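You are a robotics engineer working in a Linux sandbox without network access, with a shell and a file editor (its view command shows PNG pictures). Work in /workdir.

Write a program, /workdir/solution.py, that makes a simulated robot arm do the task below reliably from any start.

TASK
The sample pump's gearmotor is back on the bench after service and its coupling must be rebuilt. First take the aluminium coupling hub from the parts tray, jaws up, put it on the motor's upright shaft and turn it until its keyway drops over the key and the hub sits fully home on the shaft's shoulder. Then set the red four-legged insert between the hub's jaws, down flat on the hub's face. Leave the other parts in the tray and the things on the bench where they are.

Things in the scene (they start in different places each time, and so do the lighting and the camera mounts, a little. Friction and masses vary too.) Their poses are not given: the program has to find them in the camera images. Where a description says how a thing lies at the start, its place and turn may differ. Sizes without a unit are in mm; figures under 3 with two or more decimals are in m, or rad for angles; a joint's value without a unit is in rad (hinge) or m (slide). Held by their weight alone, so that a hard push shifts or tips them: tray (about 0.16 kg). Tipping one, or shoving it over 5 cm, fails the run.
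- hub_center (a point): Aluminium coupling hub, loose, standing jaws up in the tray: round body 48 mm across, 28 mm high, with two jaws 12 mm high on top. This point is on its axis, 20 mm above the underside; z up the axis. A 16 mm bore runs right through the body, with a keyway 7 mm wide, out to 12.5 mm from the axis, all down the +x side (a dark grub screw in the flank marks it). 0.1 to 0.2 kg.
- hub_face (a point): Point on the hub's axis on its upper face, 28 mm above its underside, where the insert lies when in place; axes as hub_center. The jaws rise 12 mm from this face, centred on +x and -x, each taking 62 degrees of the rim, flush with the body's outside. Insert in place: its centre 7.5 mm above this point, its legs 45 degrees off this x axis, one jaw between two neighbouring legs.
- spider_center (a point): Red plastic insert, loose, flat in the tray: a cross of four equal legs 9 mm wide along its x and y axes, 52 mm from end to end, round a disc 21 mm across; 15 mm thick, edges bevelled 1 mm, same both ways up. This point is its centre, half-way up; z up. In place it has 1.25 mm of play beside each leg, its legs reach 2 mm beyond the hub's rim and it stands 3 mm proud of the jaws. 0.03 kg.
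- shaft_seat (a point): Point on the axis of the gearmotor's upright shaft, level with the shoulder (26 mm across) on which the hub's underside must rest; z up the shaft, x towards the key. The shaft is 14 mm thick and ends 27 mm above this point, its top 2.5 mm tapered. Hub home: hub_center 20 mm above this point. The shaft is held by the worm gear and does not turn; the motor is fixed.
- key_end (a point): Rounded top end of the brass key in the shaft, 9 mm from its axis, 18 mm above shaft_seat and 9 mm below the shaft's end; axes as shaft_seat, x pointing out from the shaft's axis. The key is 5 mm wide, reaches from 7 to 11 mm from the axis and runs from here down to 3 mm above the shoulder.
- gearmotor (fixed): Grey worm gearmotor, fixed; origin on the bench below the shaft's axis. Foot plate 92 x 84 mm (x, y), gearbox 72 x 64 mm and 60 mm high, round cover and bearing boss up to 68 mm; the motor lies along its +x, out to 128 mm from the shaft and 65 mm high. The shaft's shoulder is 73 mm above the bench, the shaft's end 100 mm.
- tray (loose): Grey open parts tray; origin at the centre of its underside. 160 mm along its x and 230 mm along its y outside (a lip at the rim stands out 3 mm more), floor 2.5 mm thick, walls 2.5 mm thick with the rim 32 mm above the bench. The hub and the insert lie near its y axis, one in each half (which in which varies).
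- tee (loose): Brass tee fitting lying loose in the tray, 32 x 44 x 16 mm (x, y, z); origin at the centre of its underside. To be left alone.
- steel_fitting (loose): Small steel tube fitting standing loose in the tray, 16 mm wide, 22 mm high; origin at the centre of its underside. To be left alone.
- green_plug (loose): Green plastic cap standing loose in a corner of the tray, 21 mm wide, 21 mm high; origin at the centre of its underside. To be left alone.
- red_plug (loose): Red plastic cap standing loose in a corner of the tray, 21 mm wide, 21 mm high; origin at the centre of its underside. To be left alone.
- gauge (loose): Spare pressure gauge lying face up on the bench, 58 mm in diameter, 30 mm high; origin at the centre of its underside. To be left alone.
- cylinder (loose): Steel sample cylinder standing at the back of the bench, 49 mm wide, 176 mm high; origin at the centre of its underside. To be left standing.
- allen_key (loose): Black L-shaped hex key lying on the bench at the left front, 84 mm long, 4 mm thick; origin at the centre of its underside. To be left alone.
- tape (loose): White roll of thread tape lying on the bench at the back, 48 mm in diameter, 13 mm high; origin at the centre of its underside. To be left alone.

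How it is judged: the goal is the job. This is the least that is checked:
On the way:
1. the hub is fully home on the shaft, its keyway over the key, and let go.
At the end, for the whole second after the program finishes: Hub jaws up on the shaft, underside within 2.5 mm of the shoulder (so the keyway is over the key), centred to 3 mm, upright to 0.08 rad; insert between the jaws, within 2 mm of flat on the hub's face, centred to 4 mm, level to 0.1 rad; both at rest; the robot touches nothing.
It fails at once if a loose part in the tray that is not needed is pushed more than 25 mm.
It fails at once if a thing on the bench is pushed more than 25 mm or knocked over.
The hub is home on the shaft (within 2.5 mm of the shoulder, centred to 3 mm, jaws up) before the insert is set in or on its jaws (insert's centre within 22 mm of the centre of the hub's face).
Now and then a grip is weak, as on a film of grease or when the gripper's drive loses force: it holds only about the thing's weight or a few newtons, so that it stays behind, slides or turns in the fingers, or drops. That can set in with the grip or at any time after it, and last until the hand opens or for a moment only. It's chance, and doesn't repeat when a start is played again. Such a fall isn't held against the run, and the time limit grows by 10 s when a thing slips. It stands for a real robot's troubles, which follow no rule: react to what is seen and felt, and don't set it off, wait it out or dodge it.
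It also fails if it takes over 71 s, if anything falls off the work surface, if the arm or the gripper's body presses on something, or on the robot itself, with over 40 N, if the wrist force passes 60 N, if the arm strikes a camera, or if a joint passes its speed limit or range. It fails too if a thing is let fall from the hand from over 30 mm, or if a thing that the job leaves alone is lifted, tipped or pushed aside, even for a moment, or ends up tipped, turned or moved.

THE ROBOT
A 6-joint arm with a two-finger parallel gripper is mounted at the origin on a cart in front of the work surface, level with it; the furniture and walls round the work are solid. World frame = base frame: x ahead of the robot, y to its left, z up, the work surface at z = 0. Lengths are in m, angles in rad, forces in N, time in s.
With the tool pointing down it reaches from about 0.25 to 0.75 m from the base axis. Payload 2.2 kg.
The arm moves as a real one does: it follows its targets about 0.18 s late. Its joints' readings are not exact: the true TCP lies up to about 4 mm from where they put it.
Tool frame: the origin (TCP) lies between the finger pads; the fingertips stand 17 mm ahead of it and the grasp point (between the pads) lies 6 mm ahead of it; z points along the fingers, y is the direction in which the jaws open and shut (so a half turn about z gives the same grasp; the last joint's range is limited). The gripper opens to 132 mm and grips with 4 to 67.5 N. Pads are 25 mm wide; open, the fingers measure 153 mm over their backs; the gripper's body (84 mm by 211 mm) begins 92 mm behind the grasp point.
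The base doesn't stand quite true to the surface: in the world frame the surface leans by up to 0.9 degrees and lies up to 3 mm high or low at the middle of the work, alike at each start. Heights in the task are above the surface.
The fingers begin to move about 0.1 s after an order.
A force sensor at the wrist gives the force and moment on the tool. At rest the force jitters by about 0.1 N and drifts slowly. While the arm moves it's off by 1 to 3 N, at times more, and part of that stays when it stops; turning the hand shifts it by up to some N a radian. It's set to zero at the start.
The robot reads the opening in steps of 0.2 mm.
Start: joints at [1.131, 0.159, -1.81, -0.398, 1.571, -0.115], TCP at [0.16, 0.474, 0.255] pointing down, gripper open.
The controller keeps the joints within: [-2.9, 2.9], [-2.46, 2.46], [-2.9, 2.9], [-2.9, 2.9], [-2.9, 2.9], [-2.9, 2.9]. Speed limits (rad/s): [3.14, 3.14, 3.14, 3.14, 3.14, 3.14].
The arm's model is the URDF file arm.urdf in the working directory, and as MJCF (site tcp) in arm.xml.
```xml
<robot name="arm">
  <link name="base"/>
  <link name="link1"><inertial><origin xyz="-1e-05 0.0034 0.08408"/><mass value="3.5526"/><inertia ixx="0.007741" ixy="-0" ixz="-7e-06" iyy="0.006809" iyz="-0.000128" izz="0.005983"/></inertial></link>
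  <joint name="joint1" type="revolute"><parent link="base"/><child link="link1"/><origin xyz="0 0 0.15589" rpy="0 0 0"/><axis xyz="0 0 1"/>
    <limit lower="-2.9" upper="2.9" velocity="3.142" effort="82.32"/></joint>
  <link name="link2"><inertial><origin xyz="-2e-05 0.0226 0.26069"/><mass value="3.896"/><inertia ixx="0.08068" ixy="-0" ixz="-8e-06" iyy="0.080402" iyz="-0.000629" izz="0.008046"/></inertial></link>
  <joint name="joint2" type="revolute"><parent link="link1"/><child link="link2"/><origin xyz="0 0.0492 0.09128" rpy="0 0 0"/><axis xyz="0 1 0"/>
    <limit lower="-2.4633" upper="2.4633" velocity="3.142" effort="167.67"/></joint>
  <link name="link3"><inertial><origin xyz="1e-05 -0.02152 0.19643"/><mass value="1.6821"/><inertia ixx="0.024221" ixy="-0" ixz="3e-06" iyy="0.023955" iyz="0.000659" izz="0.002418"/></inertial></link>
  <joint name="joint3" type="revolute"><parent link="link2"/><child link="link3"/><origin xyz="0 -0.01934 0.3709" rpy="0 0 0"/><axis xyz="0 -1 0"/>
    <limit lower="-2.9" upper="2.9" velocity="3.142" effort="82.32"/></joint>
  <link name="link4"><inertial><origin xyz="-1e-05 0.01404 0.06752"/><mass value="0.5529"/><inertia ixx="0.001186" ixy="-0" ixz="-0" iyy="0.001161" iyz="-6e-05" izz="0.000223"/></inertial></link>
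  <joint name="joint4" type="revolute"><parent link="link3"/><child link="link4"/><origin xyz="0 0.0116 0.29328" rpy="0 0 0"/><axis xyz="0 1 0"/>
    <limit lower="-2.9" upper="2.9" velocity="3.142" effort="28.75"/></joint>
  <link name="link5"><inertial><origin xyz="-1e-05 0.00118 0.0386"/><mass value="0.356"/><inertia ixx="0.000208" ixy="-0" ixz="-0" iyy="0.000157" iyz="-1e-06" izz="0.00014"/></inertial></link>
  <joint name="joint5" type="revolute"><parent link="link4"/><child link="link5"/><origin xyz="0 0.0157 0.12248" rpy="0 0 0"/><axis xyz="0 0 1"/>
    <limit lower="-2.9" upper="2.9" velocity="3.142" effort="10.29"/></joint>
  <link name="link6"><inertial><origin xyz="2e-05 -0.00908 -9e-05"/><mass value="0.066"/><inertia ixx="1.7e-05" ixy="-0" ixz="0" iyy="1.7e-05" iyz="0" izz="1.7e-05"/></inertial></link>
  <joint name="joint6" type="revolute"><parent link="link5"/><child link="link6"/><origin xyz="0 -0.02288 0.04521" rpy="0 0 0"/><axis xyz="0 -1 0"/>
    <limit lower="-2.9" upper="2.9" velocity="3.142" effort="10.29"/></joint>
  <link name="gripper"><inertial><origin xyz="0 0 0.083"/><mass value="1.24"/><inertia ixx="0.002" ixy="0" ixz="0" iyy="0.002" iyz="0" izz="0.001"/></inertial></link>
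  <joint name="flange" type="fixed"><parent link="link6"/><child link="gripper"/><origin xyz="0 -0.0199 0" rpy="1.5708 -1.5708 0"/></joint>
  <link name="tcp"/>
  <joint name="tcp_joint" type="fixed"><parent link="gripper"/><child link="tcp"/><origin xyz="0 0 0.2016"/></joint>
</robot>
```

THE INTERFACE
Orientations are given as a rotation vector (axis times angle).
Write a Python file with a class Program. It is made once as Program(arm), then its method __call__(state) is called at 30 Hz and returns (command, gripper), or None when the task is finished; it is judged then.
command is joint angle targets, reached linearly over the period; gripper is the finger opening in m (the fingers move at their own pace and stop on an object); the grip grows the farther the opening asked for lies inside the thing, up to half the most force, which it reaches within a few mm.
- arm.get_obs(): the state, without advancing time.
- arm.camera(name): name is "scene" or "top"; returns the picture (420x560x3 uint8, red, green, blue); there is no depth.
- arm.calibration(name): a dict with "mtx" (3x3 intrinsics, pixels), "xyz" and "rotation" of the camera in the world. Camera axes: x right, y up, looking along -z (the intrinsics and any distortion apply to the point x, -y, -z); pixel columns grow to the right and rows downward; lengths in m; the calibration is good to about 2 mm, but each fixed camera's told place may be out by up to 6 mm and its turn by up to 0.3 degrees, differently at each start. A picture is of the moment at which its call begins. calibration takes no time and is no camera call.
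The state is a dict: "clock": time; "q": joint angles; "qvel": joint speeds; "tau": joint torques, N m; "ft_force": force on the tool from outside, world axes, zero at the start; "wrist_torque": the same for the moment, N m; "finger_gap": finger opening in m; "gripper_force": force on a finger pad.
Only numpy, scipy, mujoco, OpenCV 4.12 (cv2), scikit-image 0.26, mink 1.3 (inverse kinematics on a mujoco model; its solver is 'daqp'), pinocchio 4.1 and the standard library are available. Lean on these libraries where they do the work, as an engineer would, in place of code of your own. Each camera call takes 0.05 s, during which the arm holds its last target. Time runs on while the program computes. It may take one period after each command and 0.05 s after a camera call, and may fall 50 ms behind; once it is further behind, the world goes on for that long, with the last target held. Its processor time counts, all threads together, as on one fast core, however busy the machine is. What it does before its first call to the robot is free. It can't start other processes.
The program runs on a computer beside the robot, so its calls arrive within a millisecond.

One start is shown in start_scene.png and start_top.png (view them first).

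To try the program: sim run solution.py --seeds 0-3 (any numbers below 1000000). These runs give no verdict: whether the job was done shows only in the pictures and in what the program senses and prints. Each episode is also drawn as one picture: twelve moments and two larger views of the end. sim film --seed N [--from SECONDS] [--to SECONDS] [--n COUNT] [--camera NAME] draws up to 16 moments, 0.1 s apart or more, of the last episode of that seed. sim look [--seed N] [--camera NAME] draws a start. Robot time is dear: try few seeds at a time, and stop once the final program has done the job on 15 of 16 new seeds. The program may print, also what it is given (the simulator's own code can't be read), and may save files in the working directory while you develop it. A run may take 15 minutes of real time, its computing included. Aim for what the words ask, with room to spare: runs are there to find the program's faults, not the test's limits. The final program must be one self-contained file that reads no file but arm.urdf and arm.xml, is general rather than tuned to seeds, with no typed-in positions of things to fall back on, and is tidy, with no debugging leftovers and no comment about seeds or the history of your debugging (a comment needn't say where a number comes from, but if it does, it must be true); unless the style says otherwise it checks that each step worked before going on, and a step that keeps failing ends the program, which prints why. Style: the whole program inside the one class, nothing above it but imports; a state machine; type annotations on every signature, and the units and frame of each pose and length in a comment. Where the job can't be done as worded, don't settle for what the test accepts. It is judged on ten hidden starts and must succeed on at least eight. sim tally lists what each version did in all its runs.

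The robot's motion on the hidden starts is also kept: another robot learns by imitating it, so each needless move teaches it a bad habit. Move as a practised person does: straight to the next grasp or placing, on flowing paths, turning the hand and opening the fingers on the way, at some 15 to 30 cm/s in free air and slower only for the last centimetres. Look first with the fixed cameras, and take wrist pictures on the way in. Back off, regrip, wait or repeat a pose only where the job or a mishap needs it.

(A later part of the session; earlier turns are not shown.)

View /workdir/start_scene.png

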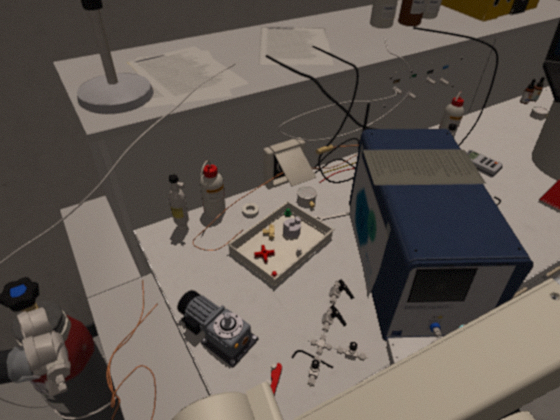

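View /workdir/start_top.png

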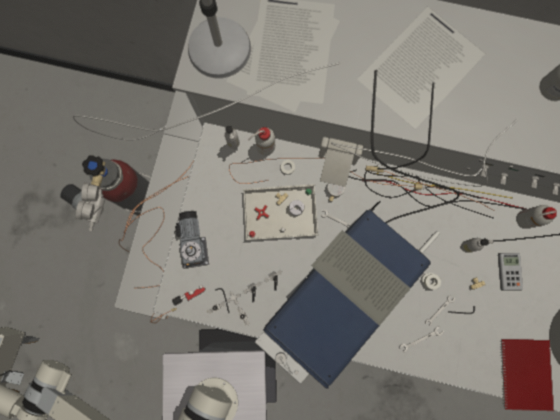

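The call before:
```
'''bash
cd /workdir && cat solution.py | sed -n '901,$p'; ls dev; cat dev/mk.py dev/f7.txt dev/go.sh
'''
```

```text
        for a notch; that happens on the lit side, opposite to the hub's shadow on the floor.
        """
        to_eye = self._turned(scene.eye[:2] - hub[:2], -hub[3])
        near = hub + [0, 0, 0, np.pi * (to_eye[0] < 0)]
        facing = abs(to_eye[0]) / np.hypot(*to_eye)

        def brightness(view: View, points: np.ndarray, z: float) -> np.ndarray:
            """Logarithmic, at `points` and the height `z`; mm, hub's frame with x towards the near jaw."""
            pixels = np.float32([self._project(view, self._placed(points, z, near))])
            return np.log(np.maximum(cv2.remap(view.image, pixels, None, cv2.INTER_CUBIC)[0].sum(1), 1))

        flank = np.array([brightness(scene, self._arc(24, -10, 10, 9), z) for z in (6, 8, 12, 14, 16, 20, 22)])
        screw = (np.minimum(flank[:2].mean(0), flank[-2:].mean(0)) - flank[2:5].min(0)).max()
        face = np.median(brightness(scene, np.array(list(itertools.product((-5, 0, 5), (-19, -15, 15, 19)))), 28))
        near_notch, far_notch = face - brightness(scene, np.array([(10.3, 0), (-10.3, 0)]), 28)
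        ring = self._arc(31)
        shadow = -np.clip(2 * np.mean(brightness(top, ring, 0) * ring[:, 0] / 31), -0.25, 0.25)
        unhidden = np.clip((0.7 - facing) / 0.2, 0, 1)  # the near jaw hides its notch when it faces the camera
        evidence = 3 * facing * (screw - 0.14) + unhidden * (near_notch - 0.35) - (far_notch - 0.35) + shadow
        return near[3] if evidence > 0 else near[3] - np.pi

    def _hub_on_shaft(self, scene: View, yaws: Sequence[float]) -> tuple[np.ndarray, float]:
        """The hub's likeliest pose (m, bench frame) on the shaft, home or not, and its misfit."""
        axis, shape = self._where("shaft")[:2], self.shapes["hub"]
        guesses = [np.r_[axis, z, yaw] for z in (self.SHOULDER, self.KEY_END, self.SHAFT_END) for yaw in yaws]
        rough = min((self._fit(scene, shape, guess, axes=(), backdrop=self.first_picture) for guess in guesses),
                    key=lambda match: match.misfit)
        match = self._fit(scene, shape, rough.pose, backdrop=self.first_picture)
        return match.pose, match.misfit

    def _accept_if_home(self, pose: np.ndarray, misfit: float) -> None:
        """Takes a seen pose (m, bench frame) as the mounted hub's, if the fit is good and shows it home."""
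        offset = pose - self._where("shaft")
        if misfit < self.CLEAR_MISFIT and pose[2] == self.SHOULDER and np.hypot(*offset[:2]) < 0.003:
            change = np.r_[pose[:2] - self.mounted[:2], 0, self._wrap(2 * (pose[3] - self.mounted[3])) / 2]
            self.mounted += change * (0.65 if self.hub_is_home else 1.0)  # what was felt counts too
            self.hub_is_home = True

    def _check_hub(self) -> None:
        """Looks across at the hub before the insert is taken to it."""
        scene = self._view(self.SCENE, self.arm.camera("scene").astype(np.float32))
        self._accept_if_home(*self._hub_on_shaft(scene, [self.mounted[3]]))
        if not self.hub_is_home:
            raise self.Mishap("the hub was neither felt nor seen to go home")

    def _find_hub_again(self) -> None:
        """Finds the hub on the shaft, where it first stood, or where the picture has changed since."""
        scene, shaft = self._view(self.SCENE), self._where("shaft")
        changes = np.abs(cv2.GaussianBlur(scene.image - self.first_picture, (0, 0), 1.0)).mean(-1) > 5
        changes = cv2.blur(changes.astype(np.float32), (13, 13))

        def changed(xy: np.ndarray, height: float) -> np.ndarray:
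            """How much of the picture has changed round `xy` and `height` (m, bench frame), from 0 to 1."""
            pixels = self._project(scene, np.dstack([xy, np.full(xy.shape[:2], height)])).astype(np.float32)
            return cv2.remap(changes, pixels, None, cv2.INTER_LINEAR)

        if changed(shaft[None, None, :2], self.SHAFT_END).item() > 0.6:
            pose, misfit = self._hub_on_shaft(scene, np.arange(8) * np.pi / 8)
            self._accept_if_home(pose, misfit)
            if self.hub_is_home:
                return
            if misfit < self.WORST_MISFIT:  # it hangs aslant on the key, where it can't be measured
                self._add_landmark("hub", shaft + [0, 0, self.KEY_END, 0], {}, 0.0)
                return
        places = [(self.landmarks[self.first_hub_row], 0.01, lambda xy: 0.2),
                  (self.WORK_CENTRE, 0.4, lambda xy: 0.8 * changed(xy, 0.02) - 0.6 + self._within_reach(xy, 0))]
        pose, score = max((self._search_hub(*place) for place in places), key=lambda found: found[1])
        if score < 0.9:
            raise self.Failure("the hub is not to be seen standing jaws up")
        pose[2] = self._floor_at(pose[:2])
        self._add_landmark("hub", *self._fit_hub(pose), 0.025)

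    def _find_tall_things(self) -> None:
        """Outlines the gearmotor and the blue gas analyser, which the hand and the wrist have to miss."""
        top, body = self._view(self.TOP), self.shapes["motor"]
        motor, _ = self._search(top, body, self._where("shaft"), 0.06, 0.004, np.radians(np.arange(0, 360, 10)),
                                [(-1, -1)], cell=0.004, margin=3)
        self._add_obstacle(self.TOP, top, body[0], motor)
        white = np.percentile(self._plan_view(top, self.tray[:3], 30, 0.005).image, 70, axis=(0, 1))
        red, green, blue = np.moveaxis((cv2.GaussianBlur(top.image, (0, 0), 1.0) + 4) / white, -1, 0)
        patches = (blue > 1.15 * np.maximum(red, green)) & (red < 0.5)
        patches = cv2.morphologyEx(patches.astype(np.uint8), cv2.MORPH_OPEN, np.ones((15, 15), np.uint8))
        if not patches.any():
            raise self.Failure("the gas analyser is not to be seen")
        corners = cv2.boxPoints(cv2.minAreaRect(cv2.findNonZero(patches)))
        self.obstacles.append((self.TOP, self._dotted(corners.astype(float)), self.ANALYSER_TOP))

    def _add_obstacle(self, camera: int, view: View, slab: Slab, pose: np.ndarray) -> None:
        """Keeps the top edge of a slab at `pose` (m, bench frame) in pixels, to follow the camera's corrections."""
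        rim = self._placed(self._dotted(slab.rings[-1]), slab.top, pose)
        self.obstacles.append((camera, self._project(view, rim), rim[0, 2]))

    def _obstacle_points(self, wanted: Part) -> np.ndarray:
        """Points (m, bench frame) along the top edges of what the hand must miss when it takes `wanted`."""
        other = self._placed(self._arc(26), 15, self._where("insert")) if wanted is self.HUB \
            else self._placed(self._arc(24), 40, self.mounted)
        points = [other]
        for camera, pixels, height in self.obstacles:
            view = self._view(camera)
            rays = np.c_[pixels, np.ones(len(pixels))] @ np.linalg.inv(view.matrix[:, :3]).T
            points.append(view.eye + rays * (height - view.eye[2]) / rays[:, 2:])
        return np.vstack(points)

    @staticmethod
    def _within_reach(xy: np.ndarray, _: float) -> np.ndarray:
        """A search bonus that rules out the places `xy` (m, bench frame) that the arm can't reach."""
        return -9.0 * (np.abs(np.linalg.norm(xy, axis=-1) - 0.5) > 0.28)

    # ---------------------------------------------------------------- tying the cameras to the arm

    def _where(self, part: str) -> np.ndarray:
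        """The pose (m, bench frame) in which a part was last seen; the shaft's has the key's yaw and z = 0."""
        return self.landmarks[self.rows[part]].copy()

    def _add_landmark(self, part: str, pose: np.ndarray, seen: dict[int, np.ndarray], height: float) -> None:
        """Records a part at about `pose`, with its pose as each camera has `seen` it; m, bench frame.

        The features that the cameras go by lie `height` (m) up its axis.
        """
        self.rows[part] = row = len(self.landmarks)
        self.landmarks = np.vstack([self.landmarks, np.r_[pose[:3], self._wrap(pose[3])]])
        for camera, fitted in seen.items():
            point = fitted[:3] + [0, 0, height]
            pixel = self._project(self._view(camera), point)
            self.sightings.append(self.Sighting(camera, pixel, np.eye(2) / self.PIXEL_NOISE, point, row))
        self._adjust()

    def _sight_fingers(self) -> None:
        """Finds the empty fingers in the scene camera, at a place known from the joints."""
        obs = self.arm.get_obs()
        scene = self._view(self.SCENE, self.arm.camera("scene").astype(np.float32))
        frame = self._hand_frame(obs["q"])
        view = self.View(scene.image, scene.matrix @ frame, (scene.eye - frame[:3, 3]) @ frame[:3, :3])  # hand's frame
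        shape = self._fingers(1000 * obs["finger_gap"], np.copysign(1.0, view.eye[1]))
        fit = functools.partial(self._fit, view, shape, axes=(0, 1), outline=[slab._replace(top=45) for slab in shape],
                                hidden_by=self.shapes["gripper"], backdrop=self.pictures[self.SCENE])
        start, score = self._search(view, shape, np.zeros(4), 0.028, 0.014, [0], [(-0.25, -0.25), (1, 1)],
                                    feature="yellow", cell=0.001, margin=5)
        pads_seen = score > 0.75  # unlike the fingers' grey, the pads' orange can't be taken for a shadow
        if not pads_seen:
            start = fit(np.zeros(4), margin=7, patch=40, fine=2).pose
        match = fit(start, patch=14)
        if match.misfit < (1.5 if pads_seen else 0.6):
            pixel = self._project(view, match.pose[:3])
            slopes = (self._project(view, match.pose[:3] + 0.001 * np.eye(3)[:2]) - pixel).T / 0.001
            # The fit's own covariance is far too hopeful: it takes the pixels' errors to be independent.
            covariance = self.PIXEL_NOISE ** 2 * np.eye(2) + 150 * slopes @ match.covariance @ slopes.T
            weight = np.linalg.inv(np.linalg.cholesky(covariance))
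            self.sightings.append(self.Sighting(self.SCENE, pixel, weight, frame[:3, 3]))
            self._adjust()

    def _adjust(self) -> None:
        """Corrects both cameras' poses and the landmarks' places to agree with all the sightings."""
        cameras, pixels, weights, points, rows = (np.array(column) for column in zip(*self.sightings))
        start = np.r_[self.corrections.ravel(), self.landmarks[:, :2].ravel()]

        def residuals(x: np.ndarray) -> np.ndarray:
            points[rows >= 0, :2] = x[12:].reshape(-1, 2)[rows[rows >= 0]]
            errors = np.zeros_like(pixels)
            for camera, correction in enumerate(x[:12].reshape(2, 6)):
                mine = cameras == camera
                errors[mine] = self._project(self._view(camera, correction=correction), points[mine]) - pixels[mine]
            moves = (x - start)[12:] / 0.05  # a slack tether that holds landmarks without sightings in place
            return np.r_[np.einsum("nij,nj->ni", weights, errors).ravel(), x[:12] / self.CAMERA_DOUBT, moves]

        x = least_squares(residuals, start, loss="soft_l1", f_scale=2.0, max_nfev=5).x
        self.corrections = x[:12].reshape(2, 6)
        self.landmarks[:, :2] = x[12:].reshape(-1, 2)

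    def _view(self, camera: int, image: np.ndarray | None = None, correction: np.ndarray | None = None) -> View:
        """A camera's picture, by default the lookout's, with the camera's corrected projection."""
        told = self.calibrations[camera]
        correction = self.corrections[camera] if correction is None else correction
        axes = cv2.Rodrigues(correction[3:])[0] @ self.bench.T @ cv2.Rodrigues(told["rotation"])[0] * [1, -1, -1]
        eye = (told["xyz"] - self.BENCH_ORIGIN) @ self.bench + correction[:3]
        matrix = told["mtx"] @ np.column_stack([axes.T, -eye @ axes])
        return self.View(self.pictures[camera] if image is None else image, matrix, eye)

    # ---------------------------------------------------------------- matching shapes to pictures

    def _search(self, view: View, shape: list[Slab], around: np.ndarray, height: float, radius: float,
                yaws: Sequence[float], shades: Sequence[tuple[float, float]] = ((1, 1),), feature: str = "grey",
                bonus: Callable[[np.ndarray, float], np.ndarray] | None = None,
                cell: float = 0.002, margin: int = 2) -> tuple[np.ndarray, float]:
        """The pose (m, bench frame) with the highest of `_scores` plus `bonus(xy, yaw)`, and that sum."""
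        scores = self._scores(view, shape, around, height, radius, yaws, shades, feature, cell, margin)
        offsets = (np.arange(len(scores[0])) - len(scores[0]) // 2) * cell
        xy = np.stack(np.meshgrid(around[0] + offsets, around[1] - offsets), axis=-1)
        if bonus:
            scores = [score + bonus(xy, yaw) for score, yaw in zip(scores, yaws)]
        turn, row, column = np.unravel_index(np.argmax(scores), np.shape(scores))
        return np.r_[xy[row, column], around[2], yaws[turn]], float(scores[turn][row, column])

    def _scores(self, view: View, shape: list[Slab], around: np.ndarray, height: float, radius: float,
                yaws: Sequence[float], shades: Sequence[tuple[float, float]], feature: str,
                cell: float = 0.002, margin: int = 2) -> list[np.ndarray]:
        """For each yaw, a map of how well a shape correlates within `radius` of the pose `around` (m, bench frame).

        The picture is resampled to `cell` (m) on the plane `height` (m) up the shape. `shades` gives
        each material's top and sides against the background, of which `margin` cells are compared.
        """
        extent = max(np.hypot(*ring.T).max() / 1000
                     + 1.2 * max(abs(slab.bottom / 1000 - height), abs(slab.top / 1000 - height))
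                     for slab in shape for ring in slab.rings)
        half, cells = int(extent / cell) + margin + 2, int(radius / cell)
        plan = self._plan_view(view, around[:3] + [0, 0, height], half + cells, cell)
        values, noise = self._feature(plan.image, feature)
        values -= values.mean()
        shades = np.float32(shades)
        scores = []
        for yaw in yaws:
            layers = self._draw(plan, shape, np.r_[around[:3], yaw], (cells, cells, 2 * half + 1, 2 * half + 1), 2)
            weights = self._grown(self._coverage(layers) > 0.3, margin).astype(np.float32)
            weights /= weights.sum()
            template = layers[..., 0::4] @ shades[:, 0] + layers[..., 1::4] @ shades[:, 1]
            template -= (template * weights).sum()
            template *= weights / np.sqrt((template ** 2 * weights).sum())
            product, mean, square = (cv2.matchTemplate(image, kernel, cv2.TM_CCORR) for image, kernel in
                                     ((values, template), (values, weights), (values ** 2, weights)))
            scores.append(product / np.sqrt(np.maximum(square - mean ** 2, 0) + noise ** 2))
        return scores

    def _plan_view(self, view: View, centre: np.ndarray, half: int, cell: float) -> View:
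        """The view turned to look straight down, `half` cells each way from `centre` (m, bench frame)."""
< truncated lines 225-236 >
..., 0, 0.35), 0.1
        if name == "green":
            return 3 * np.clip(0.95 - np.maximum(red, blue) / green, 0, 0.3), 0.05
        if name == "yellow":
            return 2 * np.minimum(np.log(green / blue), 1), 0.05
        return np.log(red + green + blue), 0.05

    def _fit(self, view: View, shape: list[Slab], pose: np.ndarray, axes: Sequence[int] = (0, 1, 3),
             margin: int = 3, patch: int = 9, fine: int = 4, around: np.ndarray | None = None,
             outline: list[Slab] | None = None, hidden_by: list[Slab] | None = None,
             backdrop: np.ndarray | None = None) -> Match:
        """Refines the `axes` of a shape's pose (m, the view's frame), solving for its colours at each step.

        Compares the pixels within `margin` of `outline` at the pose `around` (by default the shape at
        `pose`), less those `hidden_by` another shape; the misfit is infinite if too few remain. The
        background is a blend of colours `patch` pixels apart, plus the `backdrop` picture if given.
        """
        pose, axes = pose.copy(), list(axes)
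        around = pose if around is None else around
        outline = outline or shape
        box = left, upper, width, height = self._bounds(view, outline, around, margin + 1)
        window = np.s_[upper:upper + height, left:left + width]
        mask = self._grown(self._coverage(self._draw(view, outline, around, box, fine)) > 0.5, margin)
        if hidden_by:
            mask &= self._coverage(self._draw(view, hidden_by, around, box, 1)) < 0.02
        seen = view.image[window][mask].astype(float)
        if len(seen) < 60:
            return self.Match(pose, np.inf, box, mask, seen, seen, np.eye(len(axes)))
        ground = np.einsum("ia,jb->ijab", self._tents(height, patch), self._tents(width, patch))[mask]
        ground = np.c_[np.ones(len(seen)), ground.reshape(len(seen), -1)]
        if backdrop is not None:
            ground = np.c_[ground, backdrop[window][mask] / 30]
        materials = 1 + max(slab.material for slab in shape)
        ridge = np.diag(np.r_[np.tile([1e-3, 1e-3, 0.1, 0.1], materials), 1e-3, np.full(ground.shape[1] - 1, 0.1)])
        tolerance = 0.08 * np.median(view.image[window])
        probes = np.diag([0.001, 0.001, 0.001, 0.05])[axes]  # m and rad

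        def basis(at: np.ndarray) -> np.ndarray:
            layers = self._draw(view, shape, at, box, fine)[mask]
            return np.c_[layers, ground * (1 - self._coverage(layers))[:, None]]

        weights, step, jacobian = np.ones((len(seen), 1)), np.ones(len(axes)), np.zeros((0, 0))
        for steps_left in reversed(range(8)):
            design = basis(pose)
            for _ in range(2):
                solver = np.linalg.solve((design * weights).T @ design + ridge, (design * weights).T)
                colours = solver @ seen
                error = seen - design @ colours
                misfit = (error ** 2).mean(1, keepdims=True) / tolerance ** 2
                weights = 1 / (1 + misfit)
            if not steps_left or np.abs(step).max(initial=0) < 0.08:
                break
            slopes = [(basis(pose + probe) - basis(pose - probe)) @ colours / 2 for probe in probes]
            jacobian = np.array([((slope - design @ (solver @ slope)) * weights ** 0.5).ravel() for slope in slopes])
            step = np.clip(1.3 * np.linalg.lstsq(jacobian.T, (error * weights ** 0.5).ravel())[0], -3, 3)
            pose += step @ probes
        covariance = np.linalg.pinv(jacobian @ jacobian.T) * (weights * error ** 2).mean() * (probes @ probes.T)
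        return self.Match(pose, float(np.log1p(misfit).mean()), box, mask, seen, seen - error, covariance)

    def _draw(self, view: View, shape: list[Slab], pose: np.ndarray, box: tuple[int, int, int, int],
              fine: int = 4) -> np.ndarray:
        """Paints the slabs at `pose` (m, the view's frame) in order, `fine` times oversampled, and blurs them.

        Gives four layers a material over the `box`: how much of each pixel its tops cover, how much
        its sides do, and the latter times the x and the y of the sides' normals.
        """
        left, upper, width, height = box
        labels = np.zeros((height * fine, width * fine), np.uint8)
        for slab in shape:
            first_label, caps, walls = 1 + 13 * slab.material, [], []
            for ring in slab.rings:
                foot, head = self._placed(ring, slab.bottom, pose), self._placed(ring, slab.top, pose)
                pixels = (self._project(view, np.stack([foot, head])) - [left - 0.5, upper - 0.5]) * fine - 0.5
                low, high = np.round(16 * pixels).astype(np.int32)
                after = np.arange(1, len(ring) + 1) % len(ring)
                normals = (foot[after] - foot)[:, 1::-1] * [1, -1]
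                to_eye = (view.eye - (foot + foot[after]) / 2)[:, :2]
                sectors = np.round(np.arctan2(normals[:, 1], normals[:, 0]) * 6 / np.pi).astype(int) % 12
                quads, distances = np.stack([low, low[after], high[after], high], axis=1), np.hypot(*to_eye.T)
                walls += [(distances[i], quads[i], sectors[i]) for i in np.flatnonzero((normals * to_eye).sum(1) > 0)]
                caps.append(high)
            for _, quad, sector in sorted(walls, key=lambda wall: -wall[0]):
                cv2.fillConvexPoly(labels, quad, int(first_label + sector), shift=4)
            cv2.fillPoly(labels, caps, first_label + 12, shift=4)
        angles = np.arange(12) * np.pi / 6
        shading = np.vstack([np.c_[np.zeros(12), np.ones(12), np.cos(angles), np.sin(angles)], [1, 0, 0, 0]])
        labels, layers = cv2.merge([labels] * 4), []
        for material in range(1 + max(slab.material for slab in shape)):
            table = np.zeros((1, 256, 4), np.float32)
            table[0, 1 + 13 * material:14 + 13 * material] = shading
            sharp = cv2.resize(cv2.LUT(labels, table), (width, height), interpolation=cv2.INTER_AREA)
            layers.append(cv2.GaussianBlur(sharp, (0, 0), 0.75))
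        return np.dstack(layers)

    def _bounds(self, view: View, shape: list[Slab], pose: np.ndarray, margin: int) -> tuple[int, int, int, int]:
        """Left, top, width and height, in pixels, of the box round a shape at `pose` (m, bench frame)."""
        pixels = self._project(view, np.vstack([self._placed(ring, z, pose) for slab in shape
                                                for ring in slab.rings for z in (slab.bottom, slab.top)]))
        size = np.array(view.image.shape[1::-1])
        low = np.clip(np.floor(pixels.min(0)) - margin, 0, size - 2).astype(int)
        high = np.clip(np.ceil(pixels.max(0)) + margin + 1, low + 2, size).astype(int)
        return (*low, *(high - low))

    @staticmethod
    def _coverage(layers: np.ndarray) -> np.ndarray:
        """How much of each pixel a drawn shape covers."""
        return (layers[..., 0::4] + layers[..., 1::4]).sum(-1)

    @staticmethod
    def _grown(mask: np.ndarray, pixels: int) -> np.ndarray:
        disc = cv2.getStructuringElement(cv2.MORPH_ELLIPSE, (2 * pixels + 1,) * 2)
        return cv2.dilate(mask.astype(np.uint8), disc) > 0

    @staticmethod
    def _tents(length: int, spacing: int) -> np.ndarray:
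        """Linear interpolation weights over `length` pixels for knots about `spacing` pixels apart."""
        knots = max(2, round(length / spacing) + 1)
        return np.maximum(1 - np.abs(np.linspace(0, knots - 1, length)[:, None] - np.arange(knots)), 0)

    @staticmethod
    def _project(view: View, points: np.ndarray) -> np.ndarray:
        """Pixels of points (m, bench frame)."""
        rays = points @ view.matrix[:, :3].T + view.matrix[:, 3]
        return rays[..., :2] / rays[..., 2:]

    # ---------------------------------------------------------------- shapes (mm, own frames)

    def _make_shapes(self) -> dict[str, list[Slab]]:
        slab, arc, box = self.Slab, self._arc, self._box
        bore = np.vstack([arc(8.2, 25, 335, 12), [(12.5, -3.5), (12.5, 3.5)]])[::-1]
        jaw = np.vstack([arc(24, -31, 31, 6), arc(13.8, 20.4, -20.4, 3)])
        leg = np.array([(9.5, -4.5), (26, -4.5), (26, 4.5), (9.5, 4.5), (7.4, 7.4)])
        cross = np.vstack([self._turned(leg, k * np.pi / 2) for k in range(4)])
        seated = self._turned(cross, np.pi / 4)
        inside = box(-77.5, 77.5, 112.5)
        tee = np.array([(-16, -22), (0, -22), (0, -8), (16, -8), (16, 8), (0, 8), (0, 22), (-16, 22.0)])
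        motor = np.array([(-40, -36), (128, -36), (128, 36), (-40, 36.0)])
        stem = arc(7, count=12)
        return {
            "hub": [slab(0.8, 16.5, [arc(24), bore]), slab(11.5, 16.5, [box(23.5, 24.3, 2.7)], 1),
                    slab(16.5, 27.7, [arc(24), bore]), slab(27.7, 39.7, [jaw, -jaw])],
            "insert": [slab(0, 15, [cross])],
            "coupling": [slab(28, 40, [seated]), slab(28, 40, [jaw, -jaw], 1), slab(40, 43, [seated])],
            "shaft": [slab(60, 63.5, [arc(29.7)]), slab(63.5, 68, [arc(20.5)]), slab(68, 69, [arc(17)], 1),
                      slab(69, 73, [arc(13)], 2), slab(73, 97.5, [stem], 2), slab(97.5, 100, [0.83 * stem], 2)],
            "key": [slab(76, 90, [box(7, 11, 2.4)]), slab(76, 97.5, [stem], 1)],
            "motor": [slab(10, 66, [motor])],
            "tray": [slab(2.4, 2.5, [inside], 1), slab(0, 30, [box(-80, 80, 115), inside[::-1]]),
                     slab(30, 32, [box(-83, 83, 118), inside[::-1]])],
            "tee": [slab(0, 16, [tee])],
            "fitting": [slab(0, 21, [arc(7.5, count=12)])],
            "plug": [slab(0, 21, [arc(10.5, count=12)])],
            "gripper": [slab(85, 116, [box(-14, 14, 55)]), slab(108, 145, [box(-64, -20, 23)]),
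                        slab(116, 200, [box(-26, 26, 105)])],
        }

    def _fingers(self, gap: float, near_side: float) -> list[Slab]:
        """The fingers in the hand's frame, `gap` (mm) apart, the one on the y side `near_side` painted last."""
        pad, back = (self._box(-half_width, half_width, (outer - inner) / 2) + [0, (gap + inner + outer) / 2]
                     for half_width, inner, outer in ((12, 1, 4), (13, 4, 9.5)))
        return [self.Slab(0, 60, [-near_side * back]), self.Slab(1, 55, [-near_side * pad, near_side * pad], 1),
                self.Slab(0, 60, [near_side * back])]

    def _placed(self, ring: np.ndarray, z: float, pose: np.ndarray) -> np.ndarray:
        """Points (m, bench frame) of an outline at the height `z` (both mm) of a shape at `pose`."""
        return np.column_stack([self._turned(ring, pose[3]), np.full(len(ring), z)]) / 1000 + pose[:3]

    @staticmethod
    def _arc(radius: float, start: float = 0, end: float = 360, count: int = 24) -> np.ndarray:
        """Points on a circle of `radius` (mm), from `start` to `end` in degrees."""
        angles = np.radians(np.linspace(start, end, count, endpoint=end - start < 360))
        return radius * np.column_stack([np.cos(angles), np.sin(angles)])

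    @staticmethod
    def _box(x_from: float, x_to: float, half_y: float) -> np.ndarray:
        """A rectangle, mm, symmetric about the x axis."""
        return np.array([(x_from, -half_y), (x_to, -half_y), (x_to, half_y), (x_from, half_y)], float)

    @staticmethod
    def _dotted(ring: np.ndarray) -> np.ndarray:
        """An outline with points no more than 3 of its units apart."""
        return np.vstack([np.linspace(a, b, int(np.linalg.norm(b - a) / 3) + 1, endpoint=False)
                          for a, b in zip(ring, np.roll(ring, -1, axis=0))])

    @staticmethod
    def _turned(xy: np.ndarray, yaw: float) -> np.ndarray:
        """Points, in any unit, turned about the origin by `yaw` (rad)."""
        return xy @ np.array([[np.cos(yaw), np.sin(yaw)], [-np.sin(yaw), np.cos(yaw)]])

    @staticmethod
    def _wrap(angle: float | np.ndarray) -> float | np.ndarray:
        return (angle + np.pi) % (2 * np.pi) - np.pi
base.py
common.py
ed.py
ex1.py
ex2.py
f1.txt
f2.txt
f3.txt
f4.txt
f5.txt
f6.txt
f7.txt
go.sh
grab.py
grab2.py
mk.py
mk2.py
pl.py
rough.py
t_all.py
t_cal.py
t_cal2.py
t_cal3.py
t_f.py
t_fl2.py
t_fl3.py
t_flip.py
t_fuzz.py
t_hs.py
t_hs2.py
t_hub.py
t_id.py
t_key.py
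t_mot.py
t_mounted.py
t_pad.py
t_pool.py
t_sh.py
t_sight.py
t_sight2.py
t_survey.py
t_tune.py
trk.py
vis.py
w.py
wrap.txt
import sys; sys.path[:0]=['dev','.']
from t_mounted import *
class Arm:
    def __init__(s,d): s.d=d
    def get_obs(s): return s.d['st']
    def camera(s,n): return s.d[n][0]
    def calibration(s,n): return s.d[n+'_cal']
def alld():
    D=load()
    for f in ('data/run_k_0.08975.pkl','data/run_k_0.08273.pkl'):
        R=pickle.load(open(f,'rb')); D.append(dict(st=R['rec'][0],scene=[R['shots'][0][2]],top=[R['shots'][1][2]],scene_cal=R['cal'][0],top_cal=R['cal'][1]))
    return D
if __name__=='__main__':
  out=[]; T=[]
  for i,d in enumerate(alld()):
    P=solution.Program(Arm(d)); sc=[]; o=P._search
    def srch(*a,**kw):
        r=o(*a,**kw); sc.append(r[1]); return r
    P._search=srch; next(P._survey()); h=P._where('hub'); W=P._where
    y,l=P._choose_grip(P.HUB,np.radians(np.arange(-180,180,10)),W('shaft')[3]-W('hub')[3])
    P.mounted=W('shaft')+[0,0,.073,0]; P.target=np.r_[W('shaft')[:3],y+P._wrap(W('shaft')[3]-W('hub')[3])]
    y2,l2=P._choose_grip(P.INSERT,P._wrap(W('insert')[3]+np.arange(4)*np.pi/2),W('shaft')[3]+np.pi/4-W('insert')[3])
    rooms=np.array([P._room(P._grip_pose(p,a,b),b,p.width,P._obstacle_points(p)) for p,a,b in((P.HUB,y,l),(P.INSERT,y2,l2))])
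    if i>=20: print(i,'shaft %.2f ins %.2f hub %.2f'%(sc[0],sc[3],sc[9]),'corr',np.abs(P.corrections).max().round(4),'grips',np.degrees([y,l,y2,l2]).round(),'room',(rooms*1e3).round().ravel(),'shaft',W('shaft')[:2])
    out.append(dict(corr=P.corrections,hub=h,tray=P.tray)); row=[]
    for c in (0,1):
        v=P._view(c); u,w=P._project(v,h[:3]+[0,0,.02]).round().astype(int); H=(19,12)[c]
        x=v.image[w-H:w+H,u-H:u+H]; x=cv2.resize(np.clip(((x-x.min())/(x.max()-x.min()))**.8*255,0,255).astype(np.uint8),(240,240),interpolation=cv2.INTER_CUBIC)
        q=(P._project(v,P._placed(np.array([[27.,0]]),28,h))[0]-[u-H-.5,w-H-.5])*120/H; cv2.circle(x,q.astype(int),4,(255,0,0),-1); row.append(x)
    cv2.putText(row[0],str(i),(2,18),0,.7,(0,0,255),2); T.append(np.hstack(row))
  pickle.dump(out,open('data/hubs.pkl','wb'))
  T+=[T[0]*0]*(-len(T)%20)
  for k in range(0,len(T),20): cv2.imwrite(f'/tmp/a{k//20}.png',np.vstack([np.hstack(T[i:i+4]) for i in range(k,k+20,4)])[...,::-1])
    def _contact_direction(s):
        c=super()._contact_direction(); print("  contact",c.round(2)); return c
    def _mount_hub(s):
        if s._where('shaft')[0]<.6:
            s.landmarks[0,:2]+=[-.003,.0045]; r=yield from super()._mount_hub(); s.landmarks[0,:2]-=[-.003,.0045]; return r
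        return (yield from super()._mount_hub())
#!/bin/bash
# usage: go.sh tag seeds [extra-methods-file]
cd /workdir; (cat solution.py; echo "TAG='$1'"; cat dev/wrap.txt; [ -n "$3" ] && cat $3) > dev/w.py; sim run dev/w.py --seeds $2
```

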